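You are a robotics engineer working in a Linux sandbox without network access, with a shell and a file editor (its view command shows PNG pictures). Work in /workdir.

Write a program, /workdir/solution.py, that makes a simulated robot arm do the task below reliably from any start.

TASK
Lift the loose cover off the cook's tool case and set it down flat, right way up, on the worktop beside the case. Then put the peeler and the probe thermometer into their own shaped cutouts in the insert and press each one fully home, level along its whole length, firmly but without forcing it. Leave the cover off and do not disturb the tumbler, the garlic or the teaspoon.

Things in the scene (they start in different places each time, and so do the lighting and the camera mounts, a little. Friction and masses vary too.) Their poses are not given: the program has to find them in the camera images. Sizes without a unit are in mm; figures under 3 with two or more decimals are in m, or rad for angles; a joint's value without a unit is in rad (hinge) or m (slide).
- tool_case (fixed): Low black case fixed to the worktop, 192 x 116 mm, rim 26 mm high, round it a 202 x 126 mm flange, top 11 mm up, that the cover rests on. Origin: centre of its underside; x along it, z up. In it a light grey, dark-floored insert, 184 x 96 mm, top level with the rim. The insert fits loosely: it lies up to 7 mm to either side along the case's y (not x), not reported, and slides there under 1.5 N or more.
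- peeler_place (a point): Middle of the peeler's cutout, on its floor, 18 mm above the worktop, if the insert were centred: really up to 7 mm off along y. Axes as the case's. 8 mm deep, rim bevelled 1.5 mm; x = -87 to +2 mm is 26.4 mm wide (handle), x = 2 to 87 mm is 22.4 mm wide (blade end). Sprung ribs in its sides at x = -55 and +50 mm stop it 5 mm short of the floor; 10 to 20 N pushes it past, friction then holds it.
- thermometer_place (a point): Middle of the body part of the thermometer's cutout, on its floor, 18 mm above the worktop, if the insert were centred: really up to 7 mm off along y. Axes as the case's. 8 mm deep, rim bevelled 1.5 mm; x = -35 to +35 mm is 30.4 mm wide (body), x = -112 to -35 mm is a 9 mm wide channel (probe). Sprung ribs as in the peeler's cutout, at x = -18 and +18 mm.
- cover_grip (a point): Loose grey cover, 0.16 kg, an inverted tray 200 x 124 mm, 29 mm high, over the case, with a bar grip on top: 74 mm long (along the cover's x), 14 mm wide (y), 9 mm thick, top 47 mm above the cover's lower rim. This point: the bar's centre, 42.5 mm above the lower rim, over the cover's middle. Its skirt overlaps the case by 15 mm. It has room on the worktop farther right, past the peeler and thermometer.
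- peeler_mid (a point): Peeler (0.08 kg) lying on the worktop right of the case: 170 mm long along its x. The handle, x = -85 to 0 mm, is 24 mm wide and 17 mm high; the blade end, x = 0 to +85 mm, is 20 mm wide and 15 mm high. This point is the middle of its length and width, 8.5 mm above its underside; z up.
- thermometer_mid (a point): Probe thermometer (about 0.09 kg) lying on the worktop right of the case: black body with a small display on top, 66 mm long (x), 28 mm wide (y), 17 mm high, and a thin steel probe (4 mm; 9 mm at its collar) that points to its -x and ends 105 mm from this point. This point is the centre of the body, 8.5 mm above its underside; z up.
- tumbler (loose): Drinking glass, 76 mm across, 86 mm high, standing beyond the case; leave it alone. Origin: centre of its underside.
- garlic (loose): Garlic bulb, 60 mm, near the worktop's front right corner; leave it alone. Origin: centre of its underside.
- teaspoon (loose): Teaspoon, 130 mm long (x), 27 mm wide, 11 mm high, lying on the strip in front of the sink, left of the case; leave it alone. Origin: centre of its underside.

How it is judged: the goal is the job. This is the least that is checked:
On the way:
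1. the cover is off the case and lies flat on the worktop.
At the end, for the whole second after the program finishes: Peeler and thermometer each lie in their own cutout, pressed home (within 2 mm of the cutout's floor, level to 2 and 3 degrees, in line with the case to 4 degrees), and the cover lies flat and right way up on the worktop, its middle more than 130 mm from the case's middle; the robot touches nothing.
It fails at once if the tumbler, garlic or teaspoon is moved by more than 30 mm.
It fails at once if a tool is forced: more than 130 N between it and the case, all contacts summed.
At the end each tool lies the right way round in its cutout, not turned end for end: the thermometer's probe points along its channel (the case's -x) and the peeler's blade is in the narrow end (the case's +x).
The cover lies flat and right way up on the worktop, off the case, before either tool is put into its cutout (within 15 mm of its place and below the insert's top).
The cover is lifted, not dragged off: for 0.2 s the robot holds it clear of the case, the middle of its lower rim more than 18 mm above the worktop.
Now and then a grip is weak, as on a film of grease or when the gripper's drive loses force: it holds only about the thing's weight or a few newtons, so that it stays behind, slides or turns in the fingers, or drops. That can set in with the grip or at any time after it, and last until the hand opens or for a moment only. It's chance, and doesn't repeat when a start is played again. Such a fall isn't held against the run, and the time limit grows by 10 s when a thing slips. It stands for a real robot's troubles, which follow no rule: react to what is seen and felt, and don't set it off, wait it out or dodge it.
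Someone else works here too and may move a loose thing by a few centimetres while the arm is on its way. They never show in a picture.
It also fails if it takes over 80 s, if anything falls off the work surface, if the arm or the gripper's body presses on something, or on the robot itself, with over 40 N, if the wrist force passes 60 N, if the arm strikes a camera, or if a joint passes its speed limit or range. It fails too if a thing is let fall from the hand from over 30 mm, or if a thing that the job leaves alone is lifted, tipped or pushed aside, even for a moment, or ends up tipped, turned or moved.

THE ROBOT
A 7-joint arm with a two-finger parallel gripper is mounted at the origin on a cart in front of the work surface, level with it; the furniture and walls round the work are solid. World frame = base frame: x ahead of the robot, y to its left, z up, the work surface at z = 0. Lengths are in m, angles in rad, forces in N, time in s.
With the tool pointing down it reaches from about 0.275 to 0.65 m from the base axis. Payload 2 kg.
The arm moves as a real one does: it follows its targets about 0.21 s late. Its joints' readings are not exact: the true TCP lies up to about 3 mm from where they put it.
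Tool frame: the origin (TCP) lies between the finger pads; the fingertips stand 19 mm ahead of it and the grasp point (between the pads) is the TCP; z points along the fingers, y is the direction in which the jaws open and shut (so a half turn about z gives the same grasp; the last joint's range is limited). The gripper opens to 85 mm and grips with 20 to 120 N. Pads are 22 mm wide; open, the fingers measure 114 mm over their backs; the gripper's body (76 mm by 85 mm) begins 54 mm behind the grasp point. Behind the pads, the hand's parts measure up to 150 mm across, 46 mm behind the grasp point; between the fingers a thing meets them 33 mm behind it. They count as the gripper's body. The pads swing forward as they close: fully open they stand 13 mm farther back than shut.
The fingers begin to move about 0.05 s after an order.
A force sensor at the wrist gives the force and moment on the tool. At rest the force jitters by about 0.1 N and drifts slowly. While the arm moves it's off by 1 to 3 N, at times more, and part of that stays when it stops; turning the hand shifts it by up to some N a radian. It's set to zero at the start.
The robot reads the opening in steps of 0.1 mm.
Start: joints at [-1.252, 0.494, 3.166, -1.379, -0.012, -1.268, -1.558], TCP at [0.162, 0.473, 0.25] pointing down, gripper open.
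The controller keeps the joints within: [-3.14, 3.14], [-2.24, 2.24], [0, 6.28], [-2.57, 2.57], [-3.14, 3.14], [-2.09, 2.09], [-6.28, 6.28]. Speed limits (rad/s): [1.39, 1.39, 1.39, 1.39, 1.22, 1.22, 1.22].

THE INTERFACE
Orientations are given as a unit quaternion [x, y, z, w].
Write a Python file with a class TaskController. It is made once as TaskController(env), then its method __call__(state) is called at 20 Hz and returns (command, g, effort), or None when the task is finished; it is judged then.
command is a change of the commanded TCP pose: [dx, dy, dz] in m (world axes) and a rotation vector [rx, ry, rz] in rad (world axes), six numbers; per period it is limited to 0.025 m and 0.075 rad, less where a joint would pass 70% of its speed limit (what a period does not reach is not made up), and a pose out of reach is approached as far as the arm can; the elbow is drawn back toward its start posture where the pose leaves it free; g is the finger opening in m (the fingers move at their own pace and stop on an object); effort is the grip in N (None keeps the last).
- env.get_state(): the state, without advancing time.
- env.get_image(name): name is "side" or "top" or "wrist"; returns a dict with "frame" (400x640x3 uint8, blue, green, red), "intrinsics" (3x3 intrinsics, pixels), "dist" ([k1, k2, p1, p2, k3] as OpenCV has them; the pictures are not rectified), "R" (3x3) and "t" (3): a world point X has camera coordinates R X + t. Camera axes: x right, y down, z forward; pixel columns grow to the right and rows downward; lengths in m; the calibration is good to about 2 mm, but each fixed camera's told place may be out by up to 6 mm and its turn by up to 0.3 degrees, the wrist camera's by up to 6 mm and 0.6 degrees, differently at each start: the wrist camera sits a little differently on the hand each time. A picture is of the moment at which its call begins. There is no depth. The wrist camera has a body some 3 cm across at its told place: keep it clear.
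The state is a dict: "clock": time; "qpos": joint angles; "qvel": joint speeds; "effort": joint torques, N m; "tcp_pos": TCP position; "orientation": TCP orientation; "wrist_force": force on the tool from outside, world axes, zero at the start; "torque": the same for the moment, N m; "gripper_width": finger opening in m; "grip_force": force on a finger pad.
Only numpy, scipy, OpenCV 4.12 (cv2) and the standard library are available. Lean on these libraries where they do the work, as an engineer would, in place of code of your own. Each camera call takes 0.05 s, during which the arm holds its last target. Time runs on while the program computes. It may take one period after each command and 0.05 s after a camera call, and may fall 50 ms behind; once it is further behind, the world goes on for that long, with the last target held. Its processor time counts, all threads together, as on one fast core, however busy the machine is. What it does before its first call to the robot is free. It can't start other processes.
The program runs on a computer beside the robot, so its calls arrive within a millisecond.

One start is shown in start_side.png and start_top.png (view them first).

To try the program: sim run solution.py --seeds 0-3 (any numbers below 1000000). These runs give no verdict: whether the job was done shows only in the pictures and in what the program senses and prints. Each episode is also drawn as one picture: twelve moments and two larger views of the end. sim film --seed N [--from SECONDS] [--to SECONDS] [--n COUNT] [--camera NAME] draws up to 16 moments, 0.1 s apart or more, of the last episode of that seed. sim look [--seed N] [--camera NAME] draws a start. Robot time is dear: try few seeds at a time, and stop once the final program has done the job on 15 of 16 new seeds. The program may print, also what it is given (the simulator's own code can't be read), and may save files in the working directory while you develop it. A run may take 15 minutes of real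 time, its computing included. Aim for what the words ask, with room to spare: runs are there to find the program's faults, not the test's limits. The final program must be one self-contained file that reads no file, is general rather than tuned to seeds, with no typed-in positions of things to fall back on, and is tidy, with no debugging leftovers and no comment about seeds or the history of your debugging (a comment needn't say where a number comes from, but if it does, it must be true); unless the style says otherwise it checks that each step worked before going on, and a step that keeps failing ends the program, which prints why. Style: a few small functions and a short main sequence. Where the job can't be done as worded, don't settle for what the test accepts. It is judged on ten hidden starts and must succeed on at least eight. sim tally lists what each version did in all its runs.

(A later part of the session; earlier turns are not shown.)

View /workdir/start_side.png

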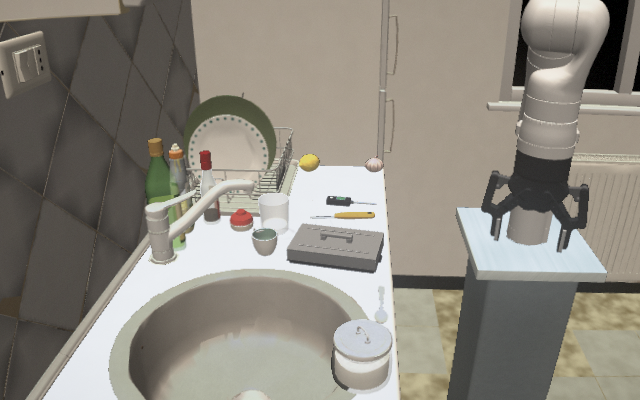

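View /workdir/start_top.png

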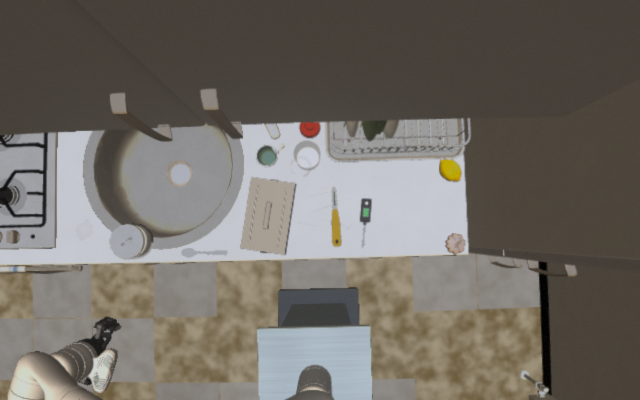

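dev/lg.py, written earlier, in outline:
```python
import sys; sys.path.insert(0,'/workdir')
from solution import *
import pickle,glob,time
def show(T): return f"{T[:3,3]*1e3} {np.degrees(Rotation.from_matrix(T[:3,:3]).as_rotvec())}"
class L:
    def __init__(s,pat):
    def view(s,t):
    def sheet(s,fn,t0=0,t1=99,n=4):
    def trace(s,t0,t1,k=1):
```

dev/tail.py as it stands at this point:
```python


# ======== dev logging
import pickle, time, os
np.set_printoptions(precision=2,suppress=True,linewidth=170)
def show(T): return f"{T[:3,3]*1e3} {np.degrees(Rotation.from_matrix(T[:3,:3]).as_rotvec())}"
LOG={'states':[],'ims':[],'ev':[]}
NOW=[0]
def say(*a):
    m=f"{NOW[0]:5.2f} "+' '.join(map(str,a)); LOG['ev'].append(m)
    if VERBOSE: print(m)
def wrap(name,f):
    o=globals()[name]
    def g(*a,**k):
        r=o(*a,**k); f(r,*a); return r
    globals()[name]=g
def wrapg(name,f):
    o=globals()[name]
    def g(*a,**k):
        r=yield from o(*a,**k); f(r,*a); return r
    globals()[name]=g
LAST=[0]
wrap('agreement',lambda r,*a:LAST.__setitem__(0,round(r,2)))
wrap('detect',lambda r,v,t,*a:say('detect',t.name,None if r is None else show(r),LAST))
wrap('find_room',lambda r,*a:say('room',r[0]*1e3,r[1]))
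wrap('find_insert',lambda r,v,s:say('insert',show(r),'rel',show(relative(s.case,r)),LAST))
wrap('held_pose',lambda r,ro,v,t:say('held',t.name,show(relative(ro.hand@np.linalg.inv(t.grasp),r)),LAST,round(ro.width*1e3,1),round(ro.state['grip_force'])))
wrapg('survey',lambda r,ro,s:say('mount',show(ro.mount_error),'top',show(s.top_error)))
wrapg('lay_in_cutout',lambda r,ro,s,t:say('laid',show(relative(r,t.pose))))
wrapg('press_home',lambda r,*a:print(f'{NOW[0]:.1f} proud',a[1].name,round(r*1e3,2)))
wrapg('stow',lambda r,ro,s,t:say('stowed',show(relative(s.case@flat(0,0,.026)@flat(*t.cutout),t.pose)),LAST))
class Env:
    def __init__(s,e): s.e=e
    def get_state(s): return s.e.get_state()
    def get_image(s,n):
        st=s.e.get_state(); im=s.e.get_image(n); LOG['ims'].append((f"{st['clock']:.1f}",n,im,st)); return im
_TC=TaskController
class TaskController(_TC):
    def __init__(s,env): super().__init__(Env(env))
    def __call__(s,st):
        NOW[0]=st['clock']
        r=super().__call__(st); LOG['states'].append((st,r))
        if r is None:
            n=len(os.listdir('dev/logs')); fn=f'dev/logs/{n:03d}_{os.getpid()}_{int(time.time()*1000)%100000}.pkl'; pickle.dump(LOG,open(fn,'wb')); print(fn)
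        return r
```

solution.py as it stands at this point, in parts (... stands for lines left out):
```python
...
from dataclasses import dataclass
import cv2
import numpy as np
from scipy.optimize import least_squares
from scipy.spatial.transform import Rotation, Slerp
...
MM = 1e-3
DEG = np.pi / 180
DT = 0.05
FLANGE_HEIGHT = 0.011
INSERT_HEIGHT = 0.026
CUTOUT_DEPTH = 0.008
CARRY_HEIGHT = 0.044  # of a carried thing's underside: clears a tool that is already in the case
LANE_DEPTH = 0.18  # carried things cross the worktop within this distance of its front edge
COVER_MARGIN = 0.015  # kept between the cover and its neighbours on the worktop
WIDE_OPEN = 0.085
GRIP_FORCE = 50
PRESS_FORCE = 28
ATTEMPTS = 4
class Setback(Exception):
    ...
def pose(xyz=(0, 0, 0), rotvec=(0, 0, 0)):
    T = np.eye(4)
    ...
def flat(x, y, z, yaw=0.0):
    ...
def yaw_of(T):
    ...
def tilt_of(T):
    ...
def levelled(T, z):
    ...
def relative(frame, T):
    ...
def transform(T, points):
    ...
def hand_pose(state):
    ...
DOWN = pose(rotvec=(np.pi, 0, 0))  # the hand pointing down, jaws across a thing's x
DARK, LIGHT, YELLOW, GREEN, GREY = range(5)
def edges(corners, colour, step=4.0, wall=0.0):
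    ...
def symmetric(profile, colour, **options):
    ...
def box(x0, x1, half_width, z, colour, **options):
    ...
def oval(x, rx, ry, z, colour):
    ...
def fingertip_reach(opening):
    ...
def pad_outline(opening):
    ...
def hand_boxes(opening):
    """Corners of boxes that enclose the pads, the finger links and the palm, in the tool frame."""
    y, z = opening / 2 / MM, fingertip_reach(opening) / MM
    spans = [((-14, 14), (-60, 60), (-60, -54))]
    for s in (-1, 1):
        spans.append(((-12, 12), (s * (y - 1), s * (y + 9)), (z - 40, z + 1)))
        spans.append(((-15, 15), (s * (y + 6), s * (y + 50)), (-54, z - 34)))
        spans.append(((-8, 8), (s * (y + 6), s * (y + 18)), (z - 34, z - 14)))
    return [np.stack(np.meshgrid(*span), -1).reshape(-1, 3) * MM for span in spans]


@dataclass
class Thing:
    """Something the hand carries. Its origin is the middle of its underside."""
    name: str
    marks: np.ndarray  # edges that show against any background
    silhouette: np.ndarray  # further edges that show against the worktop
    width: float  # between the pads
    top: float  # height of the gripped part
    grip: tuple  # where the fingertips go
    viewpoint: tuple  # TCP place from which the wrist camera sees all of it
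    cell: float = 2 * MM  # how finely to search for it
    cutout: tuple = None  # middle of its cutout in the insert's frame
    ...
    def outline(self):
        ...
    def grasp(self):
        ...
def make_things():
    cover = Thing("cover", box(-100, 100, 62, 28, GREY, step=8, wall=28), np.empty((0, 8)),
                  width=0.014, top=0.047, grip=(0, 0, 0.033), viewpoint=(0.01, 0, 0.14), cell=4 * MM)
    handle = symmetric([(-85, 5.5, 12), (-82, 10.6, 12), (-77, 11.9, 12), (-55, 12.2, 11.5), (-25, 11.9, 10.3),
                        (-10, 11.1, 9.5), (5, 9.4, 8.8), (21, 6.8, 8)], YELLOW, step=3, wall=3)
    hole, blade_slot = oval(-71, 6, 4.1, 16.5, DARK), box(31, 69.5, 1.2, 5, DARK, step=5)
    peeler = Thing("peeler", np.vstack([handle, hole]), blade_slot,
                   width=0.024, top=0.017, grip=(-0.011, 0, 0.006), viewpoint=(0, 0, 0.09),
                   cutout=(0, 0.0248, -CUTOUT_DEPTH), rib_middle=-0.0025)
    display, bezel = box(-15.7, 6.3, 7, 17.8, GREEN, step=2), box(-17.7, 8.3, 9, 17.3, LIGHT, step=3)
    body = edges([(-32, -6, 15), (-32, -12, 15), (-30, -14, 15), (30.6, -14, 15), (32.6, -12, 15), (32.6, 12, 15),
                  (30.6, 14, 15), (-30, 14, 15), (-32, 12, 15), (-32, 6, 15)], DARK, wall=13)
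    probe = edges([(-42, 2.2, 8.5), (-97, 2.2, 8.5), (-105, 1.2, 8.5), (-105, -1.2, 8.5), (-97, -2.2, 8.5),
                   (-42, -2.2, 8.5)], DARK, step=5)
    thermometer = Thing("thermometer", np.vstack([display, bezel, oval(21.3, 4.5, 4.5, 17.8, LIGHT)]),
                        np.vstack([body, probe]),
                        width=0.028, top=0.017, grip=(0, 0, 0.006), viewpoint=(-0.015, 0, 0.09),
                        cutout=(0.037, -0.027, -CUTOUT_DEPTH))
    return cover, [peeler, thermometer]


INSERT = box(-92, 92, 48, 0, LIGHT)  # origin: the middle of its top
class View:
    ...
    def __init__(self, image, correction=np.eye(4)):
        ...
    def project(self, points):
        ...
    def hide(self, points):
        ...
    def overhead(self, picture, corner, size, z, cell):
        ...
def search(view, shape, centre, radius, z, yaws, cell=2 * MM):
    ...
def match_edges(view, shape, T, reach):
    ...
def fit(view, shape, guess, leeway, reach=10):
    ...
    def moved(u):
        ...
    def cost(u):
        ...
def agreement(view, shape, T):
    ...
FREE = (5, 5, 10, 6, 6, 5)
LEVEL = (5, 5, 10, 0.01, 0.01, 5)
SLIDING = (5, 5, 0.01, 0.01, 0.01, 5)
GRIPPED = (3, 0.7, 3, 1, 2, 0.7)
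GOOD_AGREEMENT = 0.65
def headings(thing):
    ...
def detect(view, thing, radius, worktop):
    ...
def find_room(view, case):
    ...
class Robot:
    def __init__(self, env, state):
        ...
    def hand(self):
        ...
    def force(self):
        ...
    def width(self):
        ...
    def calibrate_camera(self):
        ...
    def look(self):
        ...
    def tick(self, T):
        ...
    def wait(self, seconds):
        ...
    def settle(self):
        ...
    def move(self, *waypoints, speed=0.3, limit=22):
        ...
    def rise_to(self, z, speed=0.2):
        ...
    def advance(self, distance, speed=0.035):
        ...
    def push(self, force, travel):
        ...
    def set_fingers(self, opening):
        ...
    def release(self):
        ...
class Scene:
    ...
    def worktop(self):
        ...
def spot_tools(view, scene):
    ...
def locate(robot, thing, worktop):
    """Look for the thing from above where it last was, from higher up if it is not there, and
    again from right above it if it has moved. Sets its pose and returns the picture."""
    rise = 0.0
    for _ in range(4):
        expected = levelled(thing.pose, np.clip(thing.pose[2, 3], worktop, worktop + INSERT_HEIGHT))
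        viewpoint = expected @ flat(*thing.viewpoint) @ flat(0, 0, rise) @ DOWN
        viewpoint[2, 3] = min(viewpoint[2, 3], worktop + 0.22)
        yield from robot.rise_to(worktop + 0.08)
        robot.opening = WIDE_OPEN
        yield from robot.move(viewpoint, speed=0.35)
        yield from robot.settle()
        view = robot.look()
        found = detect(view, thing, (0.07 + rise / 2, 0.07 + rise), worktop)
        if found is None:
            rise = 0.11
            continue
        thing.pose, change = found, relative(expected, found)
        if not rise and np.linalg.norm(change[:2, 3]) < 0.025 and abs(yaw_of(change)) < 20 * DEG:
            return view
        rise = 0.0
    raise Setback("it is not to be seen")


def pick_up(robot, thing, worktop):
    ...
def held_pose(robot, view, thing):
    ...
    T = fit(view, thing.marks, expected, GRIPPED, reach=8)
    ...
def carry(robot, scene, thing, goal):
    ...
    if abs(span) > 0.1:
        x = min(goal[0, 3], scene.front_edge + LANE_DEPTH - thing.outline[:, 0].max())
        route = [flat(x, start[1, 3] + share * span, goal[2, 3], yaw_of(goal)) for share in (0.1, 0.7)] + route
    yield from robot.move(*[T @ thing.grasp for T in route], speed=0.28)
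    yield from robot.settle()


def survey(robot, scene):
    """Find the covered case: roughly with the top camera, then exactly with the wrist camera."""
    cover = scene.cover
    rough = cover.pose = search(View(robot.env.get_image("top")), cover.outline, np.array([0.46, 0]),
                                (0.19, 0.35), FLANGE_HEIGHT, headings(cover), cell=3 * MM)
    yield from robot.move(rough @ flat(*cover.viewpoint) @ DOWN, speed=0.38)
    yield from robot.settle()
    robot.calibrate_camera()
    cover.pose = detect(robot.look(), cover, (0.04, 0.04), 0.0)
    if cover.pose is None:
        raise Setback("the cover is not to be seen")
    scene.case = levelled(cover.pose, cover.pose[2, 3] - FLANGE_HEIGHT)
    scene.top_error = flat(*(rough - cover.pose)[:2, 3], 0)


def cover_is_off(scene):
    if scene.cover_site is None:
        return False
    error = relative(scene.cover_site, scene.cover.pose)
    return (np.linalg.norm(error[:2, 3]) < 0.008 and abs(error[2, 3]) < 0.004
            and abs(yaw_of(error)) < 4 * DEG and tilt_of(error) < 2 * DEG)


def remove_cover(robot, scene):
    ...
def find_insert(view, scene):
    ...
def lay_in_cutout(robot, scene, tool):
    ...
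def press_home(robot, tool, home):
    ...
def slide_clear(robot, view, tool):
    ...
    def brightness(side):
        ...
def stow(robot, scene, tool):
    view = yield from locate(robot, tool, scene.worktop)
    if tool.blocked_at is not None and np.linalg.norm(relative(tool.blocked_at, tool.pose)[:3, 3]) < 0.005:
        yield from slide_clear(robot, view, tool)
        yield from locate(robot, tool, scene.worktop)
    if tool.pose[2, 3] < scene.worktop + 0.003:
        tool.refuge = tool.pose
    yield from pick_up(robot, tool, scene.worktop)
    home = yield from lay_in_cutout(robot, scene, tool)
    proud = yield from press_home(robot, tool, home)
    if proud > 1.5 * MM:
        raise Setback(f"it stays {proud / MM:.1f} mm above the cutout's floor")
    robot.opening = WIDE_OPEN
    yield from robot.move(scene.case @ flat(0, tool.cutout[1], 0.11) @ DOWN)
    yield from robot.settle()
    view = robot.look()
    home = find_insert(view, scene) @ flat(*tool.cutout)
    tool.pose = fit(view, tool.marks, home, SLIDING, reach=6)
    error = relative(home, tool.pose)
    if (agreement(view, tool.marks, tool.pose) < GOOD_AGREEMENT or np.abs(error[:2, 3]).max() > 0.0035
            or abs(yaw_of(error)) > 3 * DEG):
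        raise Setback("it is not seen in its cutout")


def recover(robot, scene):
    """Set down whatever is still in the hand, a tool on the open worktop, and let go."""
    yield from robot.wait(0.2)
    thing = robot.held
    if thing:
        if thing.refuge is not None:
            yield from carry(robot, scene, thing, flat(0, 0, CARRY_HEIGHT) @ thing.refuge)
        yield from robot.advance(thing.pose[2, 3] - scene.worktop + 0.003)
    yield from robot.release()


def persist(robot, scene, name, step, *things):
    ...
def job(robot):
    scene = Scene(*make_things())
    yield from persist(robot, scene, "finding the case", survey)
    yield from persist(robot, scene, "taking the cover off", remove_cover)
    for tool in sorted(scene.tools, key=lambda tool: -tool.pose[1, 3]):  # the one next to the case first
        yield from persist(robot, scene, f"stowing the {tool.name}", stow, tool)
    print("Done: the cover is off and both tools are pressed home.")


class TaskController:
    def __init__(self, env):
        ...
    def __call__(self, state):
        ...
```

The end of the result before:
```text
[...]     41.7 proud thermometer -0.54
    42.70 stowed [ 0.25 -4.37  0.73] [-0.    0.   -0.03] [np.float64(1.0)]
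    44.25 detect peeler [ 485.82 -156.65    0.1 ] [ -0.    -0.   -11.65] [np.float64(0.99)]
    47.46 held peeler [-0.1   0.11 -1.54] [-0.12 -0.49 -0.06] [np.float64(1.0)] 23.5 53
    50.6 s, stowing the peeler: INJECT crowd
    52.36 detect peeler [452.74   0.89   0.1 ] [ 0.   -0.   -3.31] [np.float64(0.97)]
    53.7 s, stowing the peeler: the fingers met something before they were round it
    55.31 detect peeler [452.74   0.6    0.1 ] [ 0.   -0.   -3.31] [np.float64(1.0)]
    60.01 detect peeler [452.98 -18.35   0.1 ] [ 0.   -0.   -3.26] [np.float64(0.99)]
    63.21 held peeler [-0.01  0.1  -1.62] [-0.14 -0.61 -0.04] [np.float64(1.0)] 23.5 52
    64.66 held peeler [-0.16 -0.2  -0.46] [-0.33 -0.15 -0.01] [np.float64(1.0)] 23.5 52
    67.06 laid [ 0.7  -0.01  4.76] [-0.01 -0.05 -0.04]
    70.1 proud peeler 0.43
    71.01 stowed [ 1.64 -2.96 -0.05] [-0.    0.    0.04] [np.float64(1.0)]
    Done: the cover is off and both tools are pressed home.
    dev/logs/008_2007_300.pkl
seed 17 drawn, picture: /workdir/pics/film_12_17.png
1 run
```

```bash
cd /workdir/dev; python3 - <<'E'
from lg import *
l=L('007')
cv2.imwrite('../m.png',np.hstack([cv2.resize(l.view(t)[0].frame[20:345,x:x+170],None,fx=2.6,fy=2.6,interpolation=cv2.INTER_CUBIC) for t,x in ((36.7,260),(43.4,200),(44.8,260),(56.3,260))]))
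E
```

View /workdir/m.png

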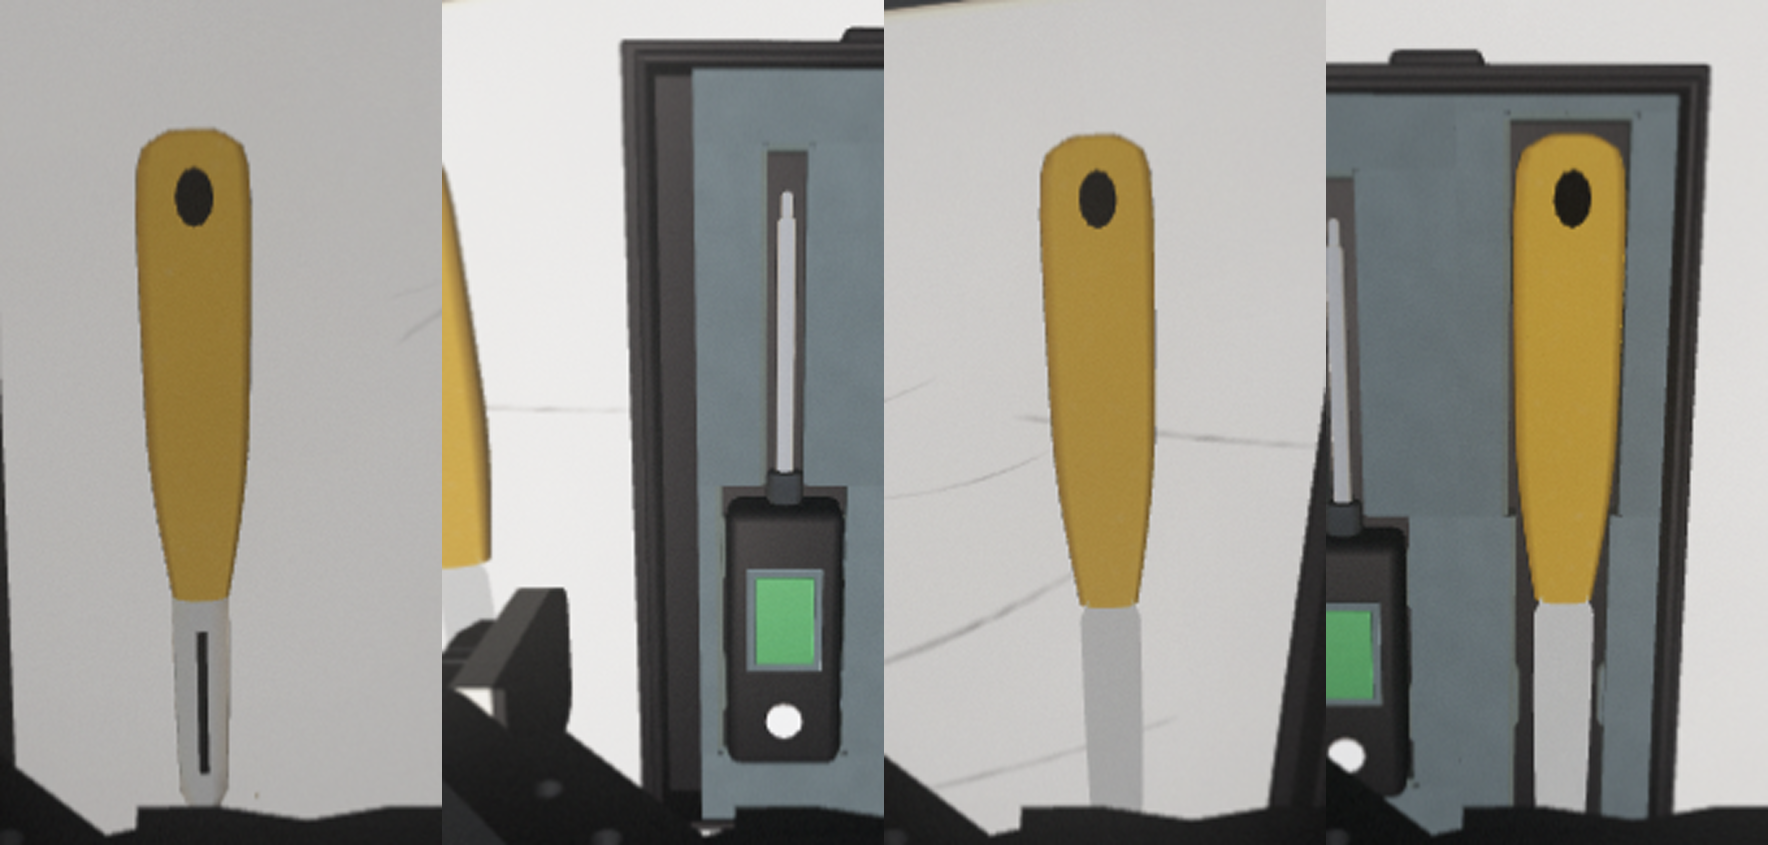

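```bash
cd /workdir; python3 - <<'E'
s=open('solution.py').read()
def rep(a,b,n=1):
    global s
    assert s.count(a)>=1,a
    s=s.replace(a,b)
rep("    cutout: tuple = None","    face: np.ndarray = None  # edges that show only while it lies right way up\n    cutout: tuple = None")
rep("                   cutout=(0, 0.0248","                   face=blade_slot, cutout=(0, 0.0248")
rep("                        cutout=(0.037","                        face=display, cutout=(0.037")
rep('''    view = yield from locate(robot, tool, scene.worktop)
    if tool.blocked_at''','''    view = yield from locate(robot, tool, scene.worktop)
    if agreement(view, tool.face, tool.pose) < 0.25:
        raise Setback("it has rolled over, and cannot be turned back")
    if tool.blocked_at''')
rep('''    raise Setback("it is not to be seen")''','''    raise Setback("it is not to be seen lying right way up")''')
rep("@ flat(0, 0, rise) @ DOWN\n        viewpoint[2, 3] = min(viewpoint[2, 3], worktop + 0.22)\n",
    "@ DOWN\n        if rise:\n            viewpoint[[0, 2], 3] = viewpoint[0, 3] - 0.03, worktop + 0.21  # backed off from the wall cabinet\n")
rep("    rise = 0.0\n    for","    high = False\n    for")
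rep("        if rise:\n","        if high:\n")
rep('''(0.07 + rise / 2, 0.07 + rise), worktop)
        if found is None:
            rise = 0.11
            continue
        thing.pose, change = found, relative(expected, found)
        if not rise and np.linalg.norm(change[:2, 3]) < 0.025 and abs(yaw_of(change)) < 20 * DEG:
            return view
        rise = 0.0
''','''(0.13, 0.2) if high else (0.07, 0.07), worktop)
        if found is not None:
            thing.pose, change = found, relative(expected, found)
            if not high and np.linalg.norm(change[:2, 3]) < 0.025 and abs(yaw_of(change)) < 20 * DEG:
                return view
        high = found is None
''')
a=s.index("def survey");b=s.index("def cover_is_off")
s=s[:a]+'''def spot_cover(view, cover):
    """Search the part of the worktop that the arm can reach."""
    cover.pose = search(view, cover.outline, np.array([0.46, 0]), (0.19, 0.35), FLANGE_HEIGHT, headings(cover),
                        cell=3 * MM)


def measure_case(robot, scene):
    """Calibrate the wrist camera above the spotted cover, and place the case by the cover that sits on it."""
    cover, spotted = scene.cover, scene.cover.pose
    yield from robot.move(spotted @ flat(*cover.viewpoint) @ DOWN, speed=0.38)
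    yield from robot.settle()
    robot.calibrate_camera()
    yield from locate(robot, cover, 0.0)
    scene.case = levelled(cover.pose, cover.pose[2, 3] - FLANGE_HEIGHT)
    scene.top_error = flat(*(spotted - cover.pose)[:2, 3], 0)


'''+s[b:]
rep('''    yield from persist(robot, scene, "finding the case", survey)''','''    spot_cover(View(robot.env.get_image("top")), scene.cover)
    yield from persist(robot, scene, "finding the case", measure_case)''')
rep('''            yield from carry(robot, scene, thing, flat(0, 0, CARRY_HEIGHT) @ thing.refuge)
''','''            above = flat(0, 0, CARRY_HEIGHT) @ thing.refuge
            yield from robot.rise_to((above @ thing.grasp)[2, 3], speed=0.1)
            yield from carry(robot, scene, thing, above)
''')
open('solution.py','w').write(s)
E
sed -i "s/wrapg('survey'/wrapg('measure_case'/" dev/tail.py
cat >> dev/tail.py <<'E'
wrapg('locate',lambda r,ro,t,w:t.face is not None and say('face',round(agreement(r,t.face,t.pose),2)))
E
cd dev; python3 - <<'E'
from lg import *
for p in '001 002 003 004 005 006 007 008'.split():
    l=L(p);print(p,show(l.M))
    o=[]
    for tag,n,im,st in l.ims[2:]:
        if n=='wrist' and st['gripper_width']>.084:
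            v,H=l.view(st['clock']);S=pad_outline(st['gripper_width']);vv=View(im);T=fit(vv,S,H,(4,4,4,.01,.01,.4),22)
            pe.pose=H;P=detect(v,pe,(.03,.03),0)
            o.append(f"{tag}:{(relative(H,T)-l.M)[:3,3]*1e3}{agreement(vv,S,T):.1f}"+('' if P is None else f" FACE {agreement(v,pe.face,P):.2f}"))
    print('   ',' '.join(o))
E
cat ../solution.py
```

```text
001 [ 5.72 -1.61  0.69] [0.   0.   0.41]
    3.6:[-0.   -0.01  0.  ]1.0 4.3:[-0.02  0.02 -0.03]1.0 13.9:[-0.02  0.03 -0.03]1.0 15.6:[-0.02  0.03 -0.02]1.0 28.1:[-0.04  0.06 -0.04]0.9 29.8:[-0.03  0.02 -0.04]0.9 FACE 1.00 41.7:[ 0.04  0.02 -0.05]0.9 FACE 1.00 41.7:[-0.03  0.01 -0.04]0.9 FACE 1.00
002 [-0.31 -0.67  4.55] [-0.    0.   -0.22]
    3.7:[-0.01 -0.01 -0.02]1.0 4.3:[-0.01 -0.03 -0.04]1.0 13.9:[ 0.01 -0.04 -0.08]1.0 15.6:[-0.02 -0.01 -0.02]1.0 FACE 1.00 27.2:[ 0.01 -0.06 -0.05]1.0 FACE 1.00 29.1:[-0.02  0.   -0.03]1.0 42.3:[ 5.85  2.7  16.21]0.9 FACE 1.00 42.4:[ 5.86  2.7  16.2 ]0.9 FACE 1.00
003 [ 0.92 -0.8  -2.52] [0. 0. 0.]
    3.3:[-0.   -0.   -0.01]1.0 4.0:[ 0.02 -0.01  0.01]1.0 13.6:[ 0.01 -0.01  0.03]1.0 15.2:[ 1.24 -1.44  3.28]1.0 19.6:[ 2.69 -3.06  6.98]0.9 FACE 0.00 31.9:[3.08 1.39 8.02]0.9 33.4:[0.01 0.02 0.04]1.0 FACE 1.00 44.8:[ 0.03 -0.01  0.01]0.9 FACE 1.00 44.8:[ 0.02 -0.02  0.02]0.9 FACE 1.00
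004 [ 0.43  4.77 -3.67] [0.   0.   0.11]
    3.9:[ 0.   -0.   -0.01]1.0 4.6:[0.02 0.03 0.04]1.0 10.8:[-0.05 -0.04 -0.11]1.0 11.8:[ 0.03 -0.03  0.1 ]0.9 12.8:[-0.02  0.01  0.04]1.0 14.0:[ 0.04 -0.01  0.11]0.9 14.8:[ 0.02 -0.01  0.09]0.9 15.9:[-0.03  0.    0.03]1.0 17.1:[ 0.04 -0.02  0.13]0.9 18.2:[-0.02  0.01  0.03]1.0 19.8:[ 0.03 -0.01  0.11]0.9 20.9:[-0.03  0.01  0.04]1.0 22.2:[ 0.02 -0.03  0.12]0.9 23.4:[-0.03  0.    0.04]1.0
005 [-3.64  3.91  1.98] [-0.    0.   -0.14]
    3.4:[ 0.01 -0.   -0.  ]1.0 4.0:[-0.08  0.1  -0.25]1.0 10.6:[-0.02  0.04 -0.07]1.0 11.6:[-0.03  0.07 -0.11]1.0 20.0:[-0.02  0.06 -0.15]1.0 21.6:[-0.02  0.03 -0.11]1.0 FACE 1.00 33.2:[-0.03  0.01 -0.14]1.0 FACE 1.00 35.0:[-0.02  0.05 -0.09]1.0 39.5:[ 1.53 -1.83  4.65]0.7 46.4:[ 2.36 -2.72  6.98]0.7 FACE 1.00 47.5:[-0.03  0.06 -0.14]1.0 FACE 1.00 48.1:[-0.02  0.06 -0.14]1.0 FACE 1.00 48.5:[-0.02  0.05 -0.14]1.0 FACE 1.00 50.3:[ 2.38 -2.73  7.  ]0.7 FACE 1.00 51.5:[-0.03  0.05 -0.13]1.0 FACE 1.00 52.0:[-0.02  0.04 -0.14]1.0 FACE 1.00 52.5:[-0.01  0.05 -0.14]1.0 FACE 1.00
006 [ 1.04 -0.87 -2.33] [-0.    0.   -0.07]
    3.4:[ 0.02 -0.01 -0.03]1.0 4.0:[ 0.02 -0.01  0.02]1.0 13.7:[ 0.04 -0.03  0.02]1.0 15.3:[ 0.04 -0.03  0.03]1.0 FACE 1.00 21.5:[ -6.36   7.45 -16.97]0.5 FACE 1.00 31.4:[ -5.91   6.95 -15.84]0.5 FACE 1.00 33.4:[ 0.03 -0.04  0.09]0.9 40.2:[1.57 0.66 3.87]0.9 FACE 1.00 51.2:[0.96 0.29 1.68]0.9 FACE 1.00
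007 [ 0.43  4.77 -3.66] [0.   0.   0.12]
    3.9:[ 0.01 -0.   -0.  ]1.0 4.5:[0.02 0.02 0.03]1.0 10.8:[0.07 0.03 0.16]1.0 11.8:[-0.05  0.07 -0.12]0.9 21.1:[0.01 0.   0.  ]1.0 22.7:[-0.    0.01  0.05]1.0 34.9:[ 0.01  0.01 -0.01]0.9 36.7:[ 4.06 -4.23 10.5 ]0.9 FACE 1.00 43.4:[-0.07 -0.03 -0.25]1.0 44.8:[-0.01 -0.01 -0.07]0.9 FACE 0.00 56.3:[ 0.5  -0.59  1.31]1.0 FACE 0.00
008 [-2.22  0.22 -4.24] [0.  0.  0.5]
    3.5:[-0.   -0.01 -0.  ]1.0 4.1:[ 0.02 -0.03  0.06]1.0 13.8:[-0.1   0.1  -0.24]1.0 15.4:[-0.02 -0.    0.05]1.0 22.9:[0.03 0.02 0.05]1.0 25.9:[0.01 0.01 0.05]1.0 30.7:[0.02 0.01 0.06]1.0 42.7:[2.04 1.21 6.53]0.9 44.2:[ 0.   -0.    0.04]1.0 FACE 1.00 52.4:[0.03 0.02 0.05]1.0 FACE 1.00 55.3:[-0.01  0.01  0.  ]1.0 FACE 1.00 60.0:[ 0.01 -0.    0.01]1.0 FACE 1.00 71.0:[ 0.47 -0.03  0.01]0.9 FACE 1.00
"""Uncover the cook's tool case, then press the peeler and the thermometer into their cutouts.

Things are found by fitting their outlines to the edges in a picture; the wrist camera is first
calibrated on the finger pads. Poses are 4x4 matrices in metres, outlines are written in millimetres.
Functions that take time are generators: they yield one command per control period.
"""
from dataclasses import dataclass

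import cv2
import numpy as np
from scipy.optimize import least_squares
from scipy.spatial.transform import Rotation, Slerp

cv2.setNumThreads(1)

MM = 1e-3
DEG = np.pi / 180
DT = 0.05

FLANGE_HEIGHT = 0.011
INSERT_HEIGHT = 0.026
CUTOUT_DEPTH = 0.008
CARRY_HEIGHT = 0.044  # of a carried thing's underside: clears a tool that is already in the case
LANE_DEPTH = 0.18  # carried things cross the worktop within this distance of its front edge
COVER_MARGIN = 0.015  # kept between the cover and its neighbours on the worktop
WIDE_OPEN = 0.085
GRIP_FORCE = 50
PRESS_FORCE = 28
ATTEMPTS = 4


class Setback(Exception):
    """A step did not work; the message says how."""


# ---------------------------------------------------------------- poses

def pose(xyz=(0, 0, 0), rotvec=(0, 0, 0)):
    T = np.eye(4)
    T[:3, :3] = Rotation.from_rotvec(rotvec).as_matrix()
    T[:3, 3] = xyz
    return T


def flat(x, y, z, yaw=0.0):
    return pose((x, y, z), (0, 0, yaw))


def yaw_of(T):
    return np.arctan2(T[1, 0], T[0, 0])


def tilt_of(T):
    return np.arccos(min(1.0, abs(T[2, 2])))


def levelled(T, z):
    return flat(T[0, 3], T[1, 3], z, yaw_of(T))


def relative(frame, T):
    return np.linalg.inv(frame) @ T


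def transform(T, points):
    return points @ T[:3, :3].T + T[:3, 3]


def hand_pose(state):
    return pose(state["tcp_pos"], Rotation.from_quat(state["orientation"]).as_rotvec())


DOWN = pose(rotvec=(np.pi, 0, 0))  # the hand pointing down, jaws across a thing's x


# ---------------------------------------------------------------- shapes

# What an outline's inside has more of than its outside; GREY is mostly darker, but may be lighter.
DARK, LIGHT, YELLOW, GREEN, GREY = range(5)


def edges(corners, colour, step=4.0, wall=0.0):
    """Points along a polyline that has its inside on the left, one row each:
    position (3), direction (3), height of the wall below it, colour."""
    rows = []
    for a, b in zip(np.array(corners[:-1], float), np.array(corners[1:], float)):
        length = np.linalg.norm(b - a)
        n = max(1, round(length / step))
        for u in (np.arange(n) + 0.5) / n:
            rows.append([*(a + u * (b - a)) * MM, *(b - a) / length, wall * MM, colour])
    return np.array(rows)


def symmetric(profile, colour, **options):
    """Closed outline from (x, half width, z) stations."""
    ring = [(x, -w, z) for x, w, z in profile] + list(profile[::-1])
    return edges(ring + ring[:1], colour, **options)


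def box(x0, x1, half_width, z, colour, **options):
    return symmetric([(x0, half_width, z), (x1, half_width, z)], colour, **options)


def oval(x, rx, ry, z, colour):
    a = np.linspace(0, 2 * np.pi, 13)
    return edges(np.c_[x + rx * np.cos(a), ry * np.sin(a), np.full_like(a, z)], colour)


def fingertip_reach(opening):
    """How far the fingertips stand ahead of the TCP; they swing on a 57 mm link."""
    return np.sqrt(0.057 ** 2 - (opening / 2 - 0.006) ** 2) - 0.0378


def pad_outline(opening):
    """The pads' silhouette as the wrist camera sees it, in the tool frame."""
    y, z = opening / 2 / MM, fingertip_reach(opening) / MM
    lines = [[(9, y, z), (-8, y, z)], [(-11, y + 1, z), (-11, y + 6.5, z)],
             [(-11, -y - 6.5, z), (-11, -y - 1, z)], [(-8, -y, z), (9, -y, z)]]
    return np.vstack([edges(line, DARK, step=0.7) for line in lines])


def hand_boxes(opening):
    """Corners of boxes that enclose the pads, the finger links and the palm, in the tool frame."""
    y, z = opening / 2 / MM, fingertip_reach(opening) / MM
    spans = [((-14, 14), (-60, 60), (-60, -54))]
    for s in (-1, 1):
        spans.append(((-12, 12), (s * (y - 1), s * (y + 9)), (z - 40, z + 1)))
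        spans.append(((-15, 15), (s * (y + 6), s * (y + 50)), (-54, z - 34)))
        spans.append(((-8, 8), (s * (y + 6), s * (y + 18)), (z - 34, z - 14)))
    return [np.stack(np.meshgrid(*span), -1).reshape(-1, 3) * MM for span in spans]


@dataclass
class Thing:
    """Something the hand carries. Its origin is the middle of its underside."""
    name: str
    marks: np.ndarray  # edges that show against any background
    silhouette: np.ndarray  # further edges that show against the worktop
    width: float  # between the pads
    top: float  # height of the gripped part
    grip: tuple  # where the fingertips go
    viewpoint: tuple  # TCP place from which the wrist camera sees all of it
    cell: float = 2 * MM  # how finely to search for it
    face: np.ndarray = None  # edges that show only while it lies right way up
    cutout: tuple = None  # middle of its cutout in the insert's frame
    rib_middle: float = 0.0  # x halfway between the cutout's ribs
    pose: np.ndarray = None  # where it was last known to be
    blocked_at: np.ndarray = None  # where it lay when the fingers could not get round it
    refuge: np.ndarray = None  # where it last lay flat on the worktop

    @property
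    def outline(self):
        return np.vstack([self.marks, self.silhouette])

    @property
    def grasp(self):
        """The hand's pose in the thing's frame while it is held."""
        return flat(*self.grip) @ flat(0, 0, fingertip_reach(self.width)) @ DOWN


def make_things():
    cover = Thing("cover", box(-100, 100, 62, 28, GREY, step=8, wall=28), np.empty((0, 8)),
                  width=0.014, top=0.047, grip=(0, 0, 0.033), viewpoint=(0.01, 0, 0.14), cell=4 * MM)
    handle = symmetric([(-85, 5.5, 12), (-82, 10.6, 12), (-77, 11.9, 12), (-55, 12.2, 11.5), (-25, 11.9, 10.3),
                        (-10, 11.1, 9.5), (5, 9.4, 8.8), (21, 6.8, 8)], YELLOW, step=3, wall=3)
    hole, blade_slot = oval(-71, 6, 4.1, 16.5, DARK), box(31, 69.5, 1.2, 5, DARK, step=5)
    peeler = Thing("peeler", np.vstack([handle, hole]), blade_slot,
                   width=0.024, top=0.017, grip=(-0.011, 0, 0.006), viewpoint=(0, 0, 0.09),
                   face=blade_slot, cutout=(0, 0.0248, -CUTOUT_DEPTH), rib_middle=-0.0025)
    display, bezel = box(-15.7, 6.3, 7, 17.8, GREEN, step=2), box(-17.7, 8.3, 9, 17.3, LIGHT, step=3)
    body = edges([(-32, -6, 15), (-32, -12, 15), (-30, -14, 15), (30.6, -14, 15), (32.6, -12, 15), (32.6, 12, 15),
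                  (30.6, 14, 15), (-30, 14, 15), (-32, 12, 15), (-32, 6, 15)], DARK, wall=13)
    probe = edges([(-42, 2.2, 8.5), (-97, 2.2, 8.5), (-105, 1.2, 8.5), (-105, -1.2, 8.5), (-97, -2.2, 8.5),
                   (-42, -2.2, 8.5)], DARK, step=5)
    thermometer = Thing("thermometer", np.vstack([display, bezel, oval(21.3, 4.5, 4.5, 17.8, LIGHT)]),
                        np.vstack([body, probe]),
                        width=0.028, top=0.017, grip=(0, 0, 0.006), viewpoint=(-0.015, 0, 0.09),
                        face=display, cutout=(0.037, -0.027, -CUTOUT_DEPTH))
    return cover, [peeler, thermometer]


INSERT = box(-92, 92, 48, 0, LIGHT)  # origin: the middle of its top


# ---------------------------------------------------------------- vision

class View:
    """An undistorted picture, split into the outline colours, and its camera."""

    def __init__(self, image, correction=np.eye(4)):
        K = np.array(image["intrinsics"], float)
        self.frame = cv2.undistort(image["frame"], K, np.array(image["dist"], float))
        b, g, r = cv2.split(self.frame.astype(np.float32))
        grey = (b + g + r) / 3
        yellow, green = (np.minimum(r, g) - b) / (r + 10), (g - np.maximum(r, b)) / (g + 30)
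        self.colours = cv2.merge([-grey, grey, 200 * np.clip(yellow, 0.2, 0.5), 400 * np.clip(green, 0.06, 0.3)])
        extrinsics = np.c_[image["R"], image["t"]] @ correction
        self.matrix = K @ extrinsics
        self.eye = -extrinsics[:, :3].T @ extrinsics[:, 3]
        self.clear = np.zeros(grey.shape, np.uint8)
        self.clear[3:-3, 3:-3] = 1

    def project(self, points):
        p = transform(self.matrix, points)
        return p[:, :2] / p[:, 2:]

    def hide(self, points):
        cv2.fillConvexPoly(self.clear, cv2.convexHull(self.project(points).astype(np.int32)), 0)

    def overhead(self, picture, corner, size, z, cell):
        """The picture as a map of the plane at height z: rows along x, columns along y."""
        to_world = np.array([[0, cell, corner[0]], [cell, 0, corner[1]], [0, 0, z], [0, 0, 1]])
        shape = (int(size[1] / cell), int(size[0] / cell))
        return cv2.warpPerspective(picture, self.matrix @ to_world, shape,
                                   flags=cv2.INTER_LINEAR | cv2.WARP_INVERSE_MAP)


def search(view, shape, centre, radius, z, yaws, cell=2 * MM):
    """The level pose within `radius` (x, y) of `centre` whose outline lies best on the picture's edges."""
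    pad = int(np.linalg.norm(shape[:, :2], axis=1).max() / cell) + 2
    half = (np.array(radius) / cell).astype(int)
    corner, size = centre - (half + pad) * cell, (2 * (half + pad) + 1.5) * cell
    height = z + np.median(shape[:, 2])
    colours = view.overhead(cv2.GaussianBlur(view.colours, (0, 0), 0.7), corner, size, height, cell)
    clear = cv2.erode(view.overhead(view.clear, corner, size, height, cell), np.ones((5, 5), np.uint8))
    slope = np.stack([cv2.Sobel(colours, -1, 0, 1), cv2.Sobel(colours, -1, 1, 0)])
    slope *= clear[..., None] / (np.hypot(*slope) + 50)
    slope = np.ascontiguousarray(slope.transpose(3, 0, 1, 2))
    rows, columns = 2 * half + 1
    best = (-np.inf, None)
    for yaw in yaws:
        turn = flat(0, 0, 0, yaw)[:2, :2]
        places = np.rint(shape[::2, :2] @ turn.T / cell).astype(int) + pad
        directions = (shape[::2, 3:5] @ turn.T).astype(np.float32)
        score = np.zeros((rows, columns), np.float32)
        for (i, j), (tx, ty), colour in zip(places, directions, shape[::2, 7].astype(int)):
            sx, sy = slope[colour % GREY, :, i:i + rows, j:j + columns]
            inward = tx * sy - ty * sx
            score += np.maximum(inward, -0.7 * inward) if colour == GREY else inward
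        _, peak, _, (j, i) = cv2.minMaxLoc(score)
        if peak > best[0]:
            best = (peak, flat(*(centre + (np.array([i, j]) - half) * cell), z, yaw))
    return best[1]


def match_edges(view, shape, T, reach):
    """For each outline point in sight, the strongest edge within `reach` pixels across the outline.
    Returns the points, the outline's normals in the picture, the edges and which of them are real."""
    points = shape[:, :3].copy()
    to_eye = transform(np.linalg.inv(T), view.eye) - points
    wall_in_sight = shape[:, 4] * to_eye[:, 0] - shape[:, 3] * to_eye[:, 1] > 0
    points[:, 2] -= shape[:, 6] * wall_in_sight
    pixels = view.project(transform(T, points))
    along = view.project(transform(T, points + MM * shape[:, 3:6])) - pixels
    normals = along[:, ::-1] * [-1, 1] / np.linalg.norm(along, axis=1, keepdims=True)
    offsets = np.arange(-reach - 1, reach + 1.1, 0.5)
    lines = (pixels[:, None] + offsets[:, None] * normals[:, None]).astype(np.float32)
    in_sight = cv2.remap(view.clear, lines, None, cv2.INTER_NEAREST).all(axis=1)
    index = np.arange(len(shape))
    profiles = cv2.remap(view.colours, lines, None, cv2.INTER_LINEAR)[index, :, shape[:, 7].astype(int) % GREY]
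    drops, offsets = profiles[:, :-4] - profiles[:, 4:], offsets[2:-2]
    drops = np.where(shape[:, 7:] == GREY, abs(drops), drops)
    peak = drops.argmax(axis=1)
    strength = drops[index, peak]
    weights = np.maximum(drops - 0.5 * strength[:, None], 1e-6) * (abs(offsets - offsets[peak, None]) <= 1.5)
    found = pixels + normals * (weights @ offsets / weights.sum(axis=1))[:, None]
< truncated lines 283-422 >
...np.linalg.norm(change[:3, 3]) < 0.1 * MM and abs(yaw_of(change)) < 0.03 * DEG:
                break
        self.target = self.hand

    def move(self, *waypoints, speed=0.3, limit=22):
        """One smooth run through the waypoints; stops if the hand meets something."""
        path = np.array([self.target, *waypoints])
        turns = Rotation.from_matrix(path[:, :3, :3])
        times = np.maximum(np.linalg.norm(np.diff(path[:, :3, 3], axis=0), axis=1) / speed,
                           (turns[1:] * turns[:-1].inv()).magnitude() / 0.7)
        times = np.r_[0, np.cumsum(times + 1e-6)]
        heading, before = Slerp(times / times[-1], turns), self.force
        for u in np.linspace(0, 1, int(1.5 * times[-1] / DT) + 5)[1:]:
            u = min(1.0, u * u * (3 - 2 * u))
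            place = [np.interp(u * times[-1], times, axis) for axis in path[:, :3, 3].T]
            yield from self.tick(pose(place, heading(u).as_rotvec()))
            if np.linalg.norm(self.force - before) > limit:
                yield from self.tick(self.hand)
                raise Setback("the hand met something on its way")

    def rise_to(self, z, speed=0.2):
        if z > self.target[2, 3]:
            yield from self.move(flat(0, 0, z - self.target[2, 3]) @ self.target, speed=speed)

    def advance(self, distance, speed=0.035):
        """Move along the fingers, stopping at the first touch. Returns whether there was one."""
        start, before = self.target, self.force
        steps = np.arange(1, distance / (speed * DT) + 5) * speed * DT
        for travel in np.minimum(steps, distance):
            yield from self.tick(start @ flat(0, 0, travel))
            if (self.force - before)[2] > 5:
                yield from self.tick(self.hand)
                return True
        return False

    def push(self, force, travel):
        """Push down until `force` is met, giving way sideways."""
        lowest, before = self.hand[2, 3] - travel, self.force
        for _ in range(100):
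            felt = self.force - before
            if felt[2] >= force:
                return
            if self.hand[2, 3] < lowest:
                break
            sideways = 1.2 * MM * (felt[:2] - np.clip(felt[:2], -1, 1))
            down = min(18 * MM, 0.7 * MM * (force + 5 - felt[2]))
            yield from self.tick(flat(*sideways * DT, -down * DT) @ self.target)
        raise Setback("nothing resisted where something should have")

    def set_fingers(self, opening):
        """Open or close until the fingers stop."""
        self.opening = opening
        yield from self.wait(2 * DT)
        for _ in range(20):
            before = self.width
            yield from self.wait(DT)
            if abs(self.width - before) < 0.3 * MM:
                break

    def release(self):
        """Take the load off the arm and let go."""
        self.held = None
        yield from self.tick(flat(0, 0, -0.3 * MM) @ self.hand)
        yield from self.set_fingers(min(WIDE_OPEN, self.width + 0.010))


# ---------------------------------------------------------------- the job

@dataclass
class Scene:
    cover: Thing
    tools: list
    case: np.ndarray = None  # origin on the worktop
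    top_error: np.ndarray = None  # from a true pose to where the top camera shows it
    cover_site: np.ndarray = None
    front_edge: float = None

    @property
    def worktop(self):
        return self.case[2, 3]


def spot_tools(view, scene):
    for tool in scene.tools:
        tool.pose = search(view, tool.outline, scene.case[:2, 3] - (0, 0.24), (0.1, 0.16), scene.worktop,
                           headings(tool))


def locate(robot, thing, worktop):
    """Look for the thing from above where it last was, from higher up if it is not there, and
    again from right above it if it has moved. Sets its pose and returns the picture."""
    high = False
    for _ in range(4):
        expected = levelled(thing.pose, np.clip(thing.pose[2, 3], worktop, worktop + INSERT_HEIGHT))
        viewpoint = expected @ flat(*thing.viewpoint) @ DOWN
        if high:
            viewpoint[[0, 2], 3] = viewpoint[0, 3] - 0.03, worktop + 0.21  # backed off from the wall cabinet
        yield from robot.rise_to(worktop + 0.08)
        robot.opening = WIDE_OPEN
        yield from robot.move(viewpoint, speed=0.35)
        yield from robot.settle()
        view = robot.look()
        found = detect(view, thing, (0.13, 0.2) if high else (0.07, 0.07), worktop)
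        if found is not None:
            thing.pose, change = found, relative(expected, found)
            if not high and np.linalg.norm(change[:2, 3]) < 0.025 and abs(yaw_of(change)) < 20 * DEG:
                return view
        high = found is None
    raise Setback("it is not to be seen lying right way up")


def pick_up(robot, thing, worktop):
    """Grip the thing at its known pose and lift it to carrying height."""
    approach = thing.top - thing.grip[2] + 0.007
    robot.opening = thing.width + 0.012
    grasp = thing.pose @ thing.grasp
    yield from robot.move(grasp @ flat(0, 0, -approach), speed=0.15)
    yield from robot.settle()
    if (yield from robot.advance(-relative(grasp, robot.hand)[2, 3])):
        if relative(grasp, robot.hand)[2, 3] < -0.004:
            thing.blocked_at = thing.pose
            raise Setback("the fingers met something before they were round it")
        yield from robot.move(robot.hand @ flat(0, 0, -0.001))
    yield from robot.set_fingers(0)
    if abs(robot.width - thing.width) > 0.005:
        raise Setback(f"the fingers closed to {robot.width / MM:.0f} mm")
    robot.held = thing
    lifted = levelled(thing.pose, max(worktop + CARRY_HEIGHT, thing.pose[2, 3] + 0.02)) @ thing.grasp
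    yield from robot.move(flat(0, 0, 0.018) @ robot.hand, lifted, speed=0.1)
    yield from robot.wait(0.2)
    held_pose(robot, robot.look(), thing)


def held_pose(robot, view, thing):
    """Where the held thing really is; a setback if it has slid or turned far in the fingers."""
    expected = robot.hand @ np.linalg.inv(thing.grasp)
    T = fit(view, thing.marks, expected, GRIPPED, reach=8)
    if agreement(view, thing.marks, T) < GOOD_AGREEMENT or tilt_of(T) > 6 * DEG:
        raise Setback("it has shifted in the fingers")
    return T


def carry(robot, scene, thing, goal):
    """Take the held thing to the pose `goal`, along the worktop's front, clear of what stands at the back."""
    start = robot.target @ np.linalg.inv(thing.grasp)
    route = [goal]
    span = goal[1, 3] - start[1, 3]
    if abs(span) > 0.1:
        x = min(goal[0, 3], scene.front_edge + LANE_DEPTH - thing.outline[:, 0].max())
        route = [flat(x, start[1, 3] + share * span, goal[2, 3], yaw_of(goal)) for share in (0.1, 0.7)] + route
    yield from robot.move(*[T @ thing.grasp for T in route], speed=0.28)
    yield from robot.settle()


def spot_cover(view, cover):
    """Search the part of the worktop that the arm can reach."""
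    cover.pose = search(view, cover.outline, np.array([0.46, 0]), (0.19, 0.35), FLANGE_HEIGHT, headings(cover),
                        cell=3 * MM)


def measure_case(robot, scene):
    """Calibrate the wrist camera above the spotted cover, and place the case by the cover that sits on it."""
    cover, spotted = scene.cover, scene.cover.pose
    yield from robot.move(spotted @ flat(*cover.viewpoint) @ DOWN, speed=0.38)
    yield from robot.settle()
    robot.calibrate_camera()
    yield from locate(robot, cover, 0.0)
    scene.case = levelled(cover.pose, cover.pose[2, 3] - FLANGE_HEIGHT)
    scene.top_error = flat(*(spotted - cover.pose)[:2, 3], 0)


def cover_is_off(scene):
    if scene.cover_site is None:
        return False
    error = relative(scene.cover_site, scene.cover.pose)
    return (np.linalg.norm(error[:2, 3]) < 0.008 and abs(error[2, 3]) < 0.004
            and abs(yaw_of(error)) < 4 * DEG and tilt_of(error) < 2 * DEG)


def remove_cover(robot, scene):
    cover = scene.cover
    yield from locate(robot, cover, scene.worktop)
    if cover_is_off(scene):
        return
    yield from pick_up(robot, cover, scene.worktop)
    if scene.cover_site is None:
        if cover.pose[1, 3] < scene.case[1, 3] - 0.1:  # the arm would hide the worktop from the top camera
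            yield from carry(robot, scene, cover, flat(0, 0, CARRY_HEIGHT) @ scene.case)
        view = View(robot.env.get_image("top"), scene.top_error)
        spot_tools(view, scene)
        place, scene.front_edge = find_room(view, scene.case)
        scene.cover_site = flat(*place, scene.worktop)
    yield from carry(robot, scene, cover, flat(0, 0, CARRY_HEIGHT) @ scene.cover_site)
    if (yield from robot.advance(CARRY_HEIGHT - 0.003, speed=0.04)) and cover.pose[2, 3] > scene.worktop + 0.01:
        scene.cover_site = None
        raise Setback("something is in its way on the worktop")
    yield from robot.push(4, travel=0.015)
    yield from robot.release()
    yield from locate(robot, cover, scene.worktop)
    if not cover_is_off(scene):
        raise Setback("it does not lie flat in its place")


def find_insert(view, scene):
    guess = search(view, INSERT, scene.case[:2, 3], (0.012, 0.012), scene.worktop + INSERT_HEIGHT,
                   [yaw_of(scene.case)])
    insert = fit(view, INSERT, guess, (3, 3, 2, 0.3, 0.3, 2), reach=7)
    if agreement(view, INSERT, insert) < 0.5:
        raise Setback("the insert is not to be seen")
    return levelled(insert, insert[2, 3])


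def lay_in_cutout(robot, scene, tool):
    """Line the held tool up with its cutout, both seen in one picture, and leave it on the ribs.
    Returns the pose it will have when it is home."""
    yield from carry(robot, scene, tool, scene.case @ flat(-tool.grip[0], tool.cutout[1], CARRY_HEIGHT))
    view = robot.look()
    held = held_pose(robot, view, tool)
    home = find_insert(view, scene) @ flat(*tool.cutout)
    grasp = relative(levelled(held, held[2, 3]), robot.hand)
    yield from robot.move(flat(0, 0, CUTOUT_DEPTH + 0.013) @ home @ grasp, speed=0.12)
    yield from robot.wait(0.2)
    yield from robot.advance(0.012, speed=0.03)
    yield from robot.push(7, travel=0.014)
    yield from robot.release()
    return home


def press_home(robot, tool, home):
    """Press with closed fingertips midway between the ribs, so that both ends go down together.
    Returns how far above the cutout's floor the tool stays."""
    touch = home @ flat(tool.rib_middle, 0, tool.top + fingertip_reach(0)) @ DOWN
    above = flat(0, 0, 0.011) @ touch
    yield from robot.rise_to(above[2, 3], speed=0.1)
    yield from robot.wait(0.1)
    robot.opening = 0
    yield from robot.move(above)
    yield from robot.set_fingers(0)
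    yield from robot.push(PRESS_FORCE, travel=0.016)
    yield from robot.wait(0.4)
    proud = robot.hand[2, 3] - touch[2, 3]
    yield from robot.move(above, speed=0.1, limit=np.inf)
    return proud


def slide_clear(robot, view, tool):
    """With closed fingertips on the tool's top, slide it toward the side that shows more bare worktop."""
    def brightness(side):
        strip = [(tool.grip[0], side * (tool.width / 2 + gap * MM), 0) for gap in range(4, 30)]
        pixels = view.project(transform(tool.pose, np.array(strip))).astype(np.float32)
        return cv2.remap(view.frame, pixels[None], None, cv2.INTER_LINEAR).mean()

    side = max((-1, 1), key=brightness)
    robot.opening = 0
    yield from robot.move(tool.pose @ flat(tool.grip[0], 0, tool.top + fingertip_reach(0) + 0.018) @ DOWN,
                          speed=0.15)
    yield from robot.settle()
    yield from robot.advance(0.014)
    yield from robot.push(4, travel=0.025)
    yield from robot.move(robot.target @ flat(0, -side * 0.02, 0), speed=0.05)
    yield from robot.wait(0.2)


def stow(robot, scene, tool):
    view = yield from locate(robot, tool, scene.worktop)
    if agreement(view, tool.face, tool.pose) < 0.25:
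        raise Setback("it has rolled over, and cannot be turned back")
    if tool.blocked_at is not None and np.linalg.norm(relative(tool.blocked_at, tool.pose)[:3, 3]) < 0.005:
        yield from slide_clear(robot, view, tool)
        yield from locate(robot, tool, scene.worktop)
    if tool.pose[2, 3] < scene.worktop + 0.003:
        tool.refuge = tool.pose
    yield from pick_up(robot, tool, scene.worktop)
    home = yield from lay_in_cutout(robot, scene, tool)
    proud = yield from press_home(robot, tool, home)
    if proud > 1.5 * MM:
        raise Setback(f"it stays {proud / MM:.1f} mm above the cutout's floor")
    robot.opening = WIDE_OPEN
    yield from robot.move(scene.case @ flat(0, tool.cutout[1], 0.11) @ DOWN)
    yield from robot.settle()
    view = robot.look()
    home = find_insert(view, scene) @ flat(*tool.cutout)
    tool.pose = fit(view, tool.marks, home, SLIDING, reach=6)
    error = relative(home, tool.pose)
    if (agreement(view, tool.marks, tool.pose) < GOOD_AGREEMENT or np.abs(error[:2, 3]).max() > 0.0035
            or abs(yaw_of(error)) > 3 * DEG):
        raise Setback("it is not seen in its cutout")


def recover(robot, scene):
    """Set down whatever is still in the hand, a tool on the open worktop, and let go."""
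    yield from robot.wait(0.2)
    thing = robot.held
    if thing:
        if thing.refuge is not None:
            above = flat(0, 0, CARRY_HEIGHT) @ thing.refuge
            yield from robot.rise_to((above @ thing.grasp)[2, 3], speed=0.1)
            yield from carry(robot, scene, thing, above)
        yield from robot.advance(thing.pose[2, 3] - scene.worktop + 0.003)
    yield from robot.release()


def persist(robot, scene, name, step, *things):
    """Try a step until it works, or give up the job."""
    for attempt in range(ATTEMPTS):
        try:
            if attempt:
                yield from recover(robot, scene)
            return (yield from step(robot, scene, *things))
        except Setback as setback:
            print(f"{robot.state['clock']:.1f} s, {name}: {setback}")
    raise Setback(f"{name} failed {ATTEMPTS} times")


def job(robot):
    scene = Scene(*make_things())
    spot_cover(View(robot.env.get_image("top")), scene.cover)
    yield from persist(robot, scene, "finding the case", measure_case)
    yield from persist(robot, scene, "taking the cover off", remove_cover)
    for tool in sorted(scene.tools, key=lambda tool: -tool.pose[1, 3]):  # the one next to the case first
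        yield from persist(robot, scene, f"stowing the {tool.name}", stow, tool)
    print("Done: the cover is off and both tools are pressed home.")


class TaskController:
    def __init__(self, env):
        self.env = env
        self.job = None

    def __call__(self, state):
        try:
            if self.job is None:
                self.job = job(Robot(self.env, state))
                return next(self.job)
            return self.job.send(state)
        except StopIteration:
            return None
        except Setback as setback:
            print(f"Stopped: {setback}.")
            return None
```

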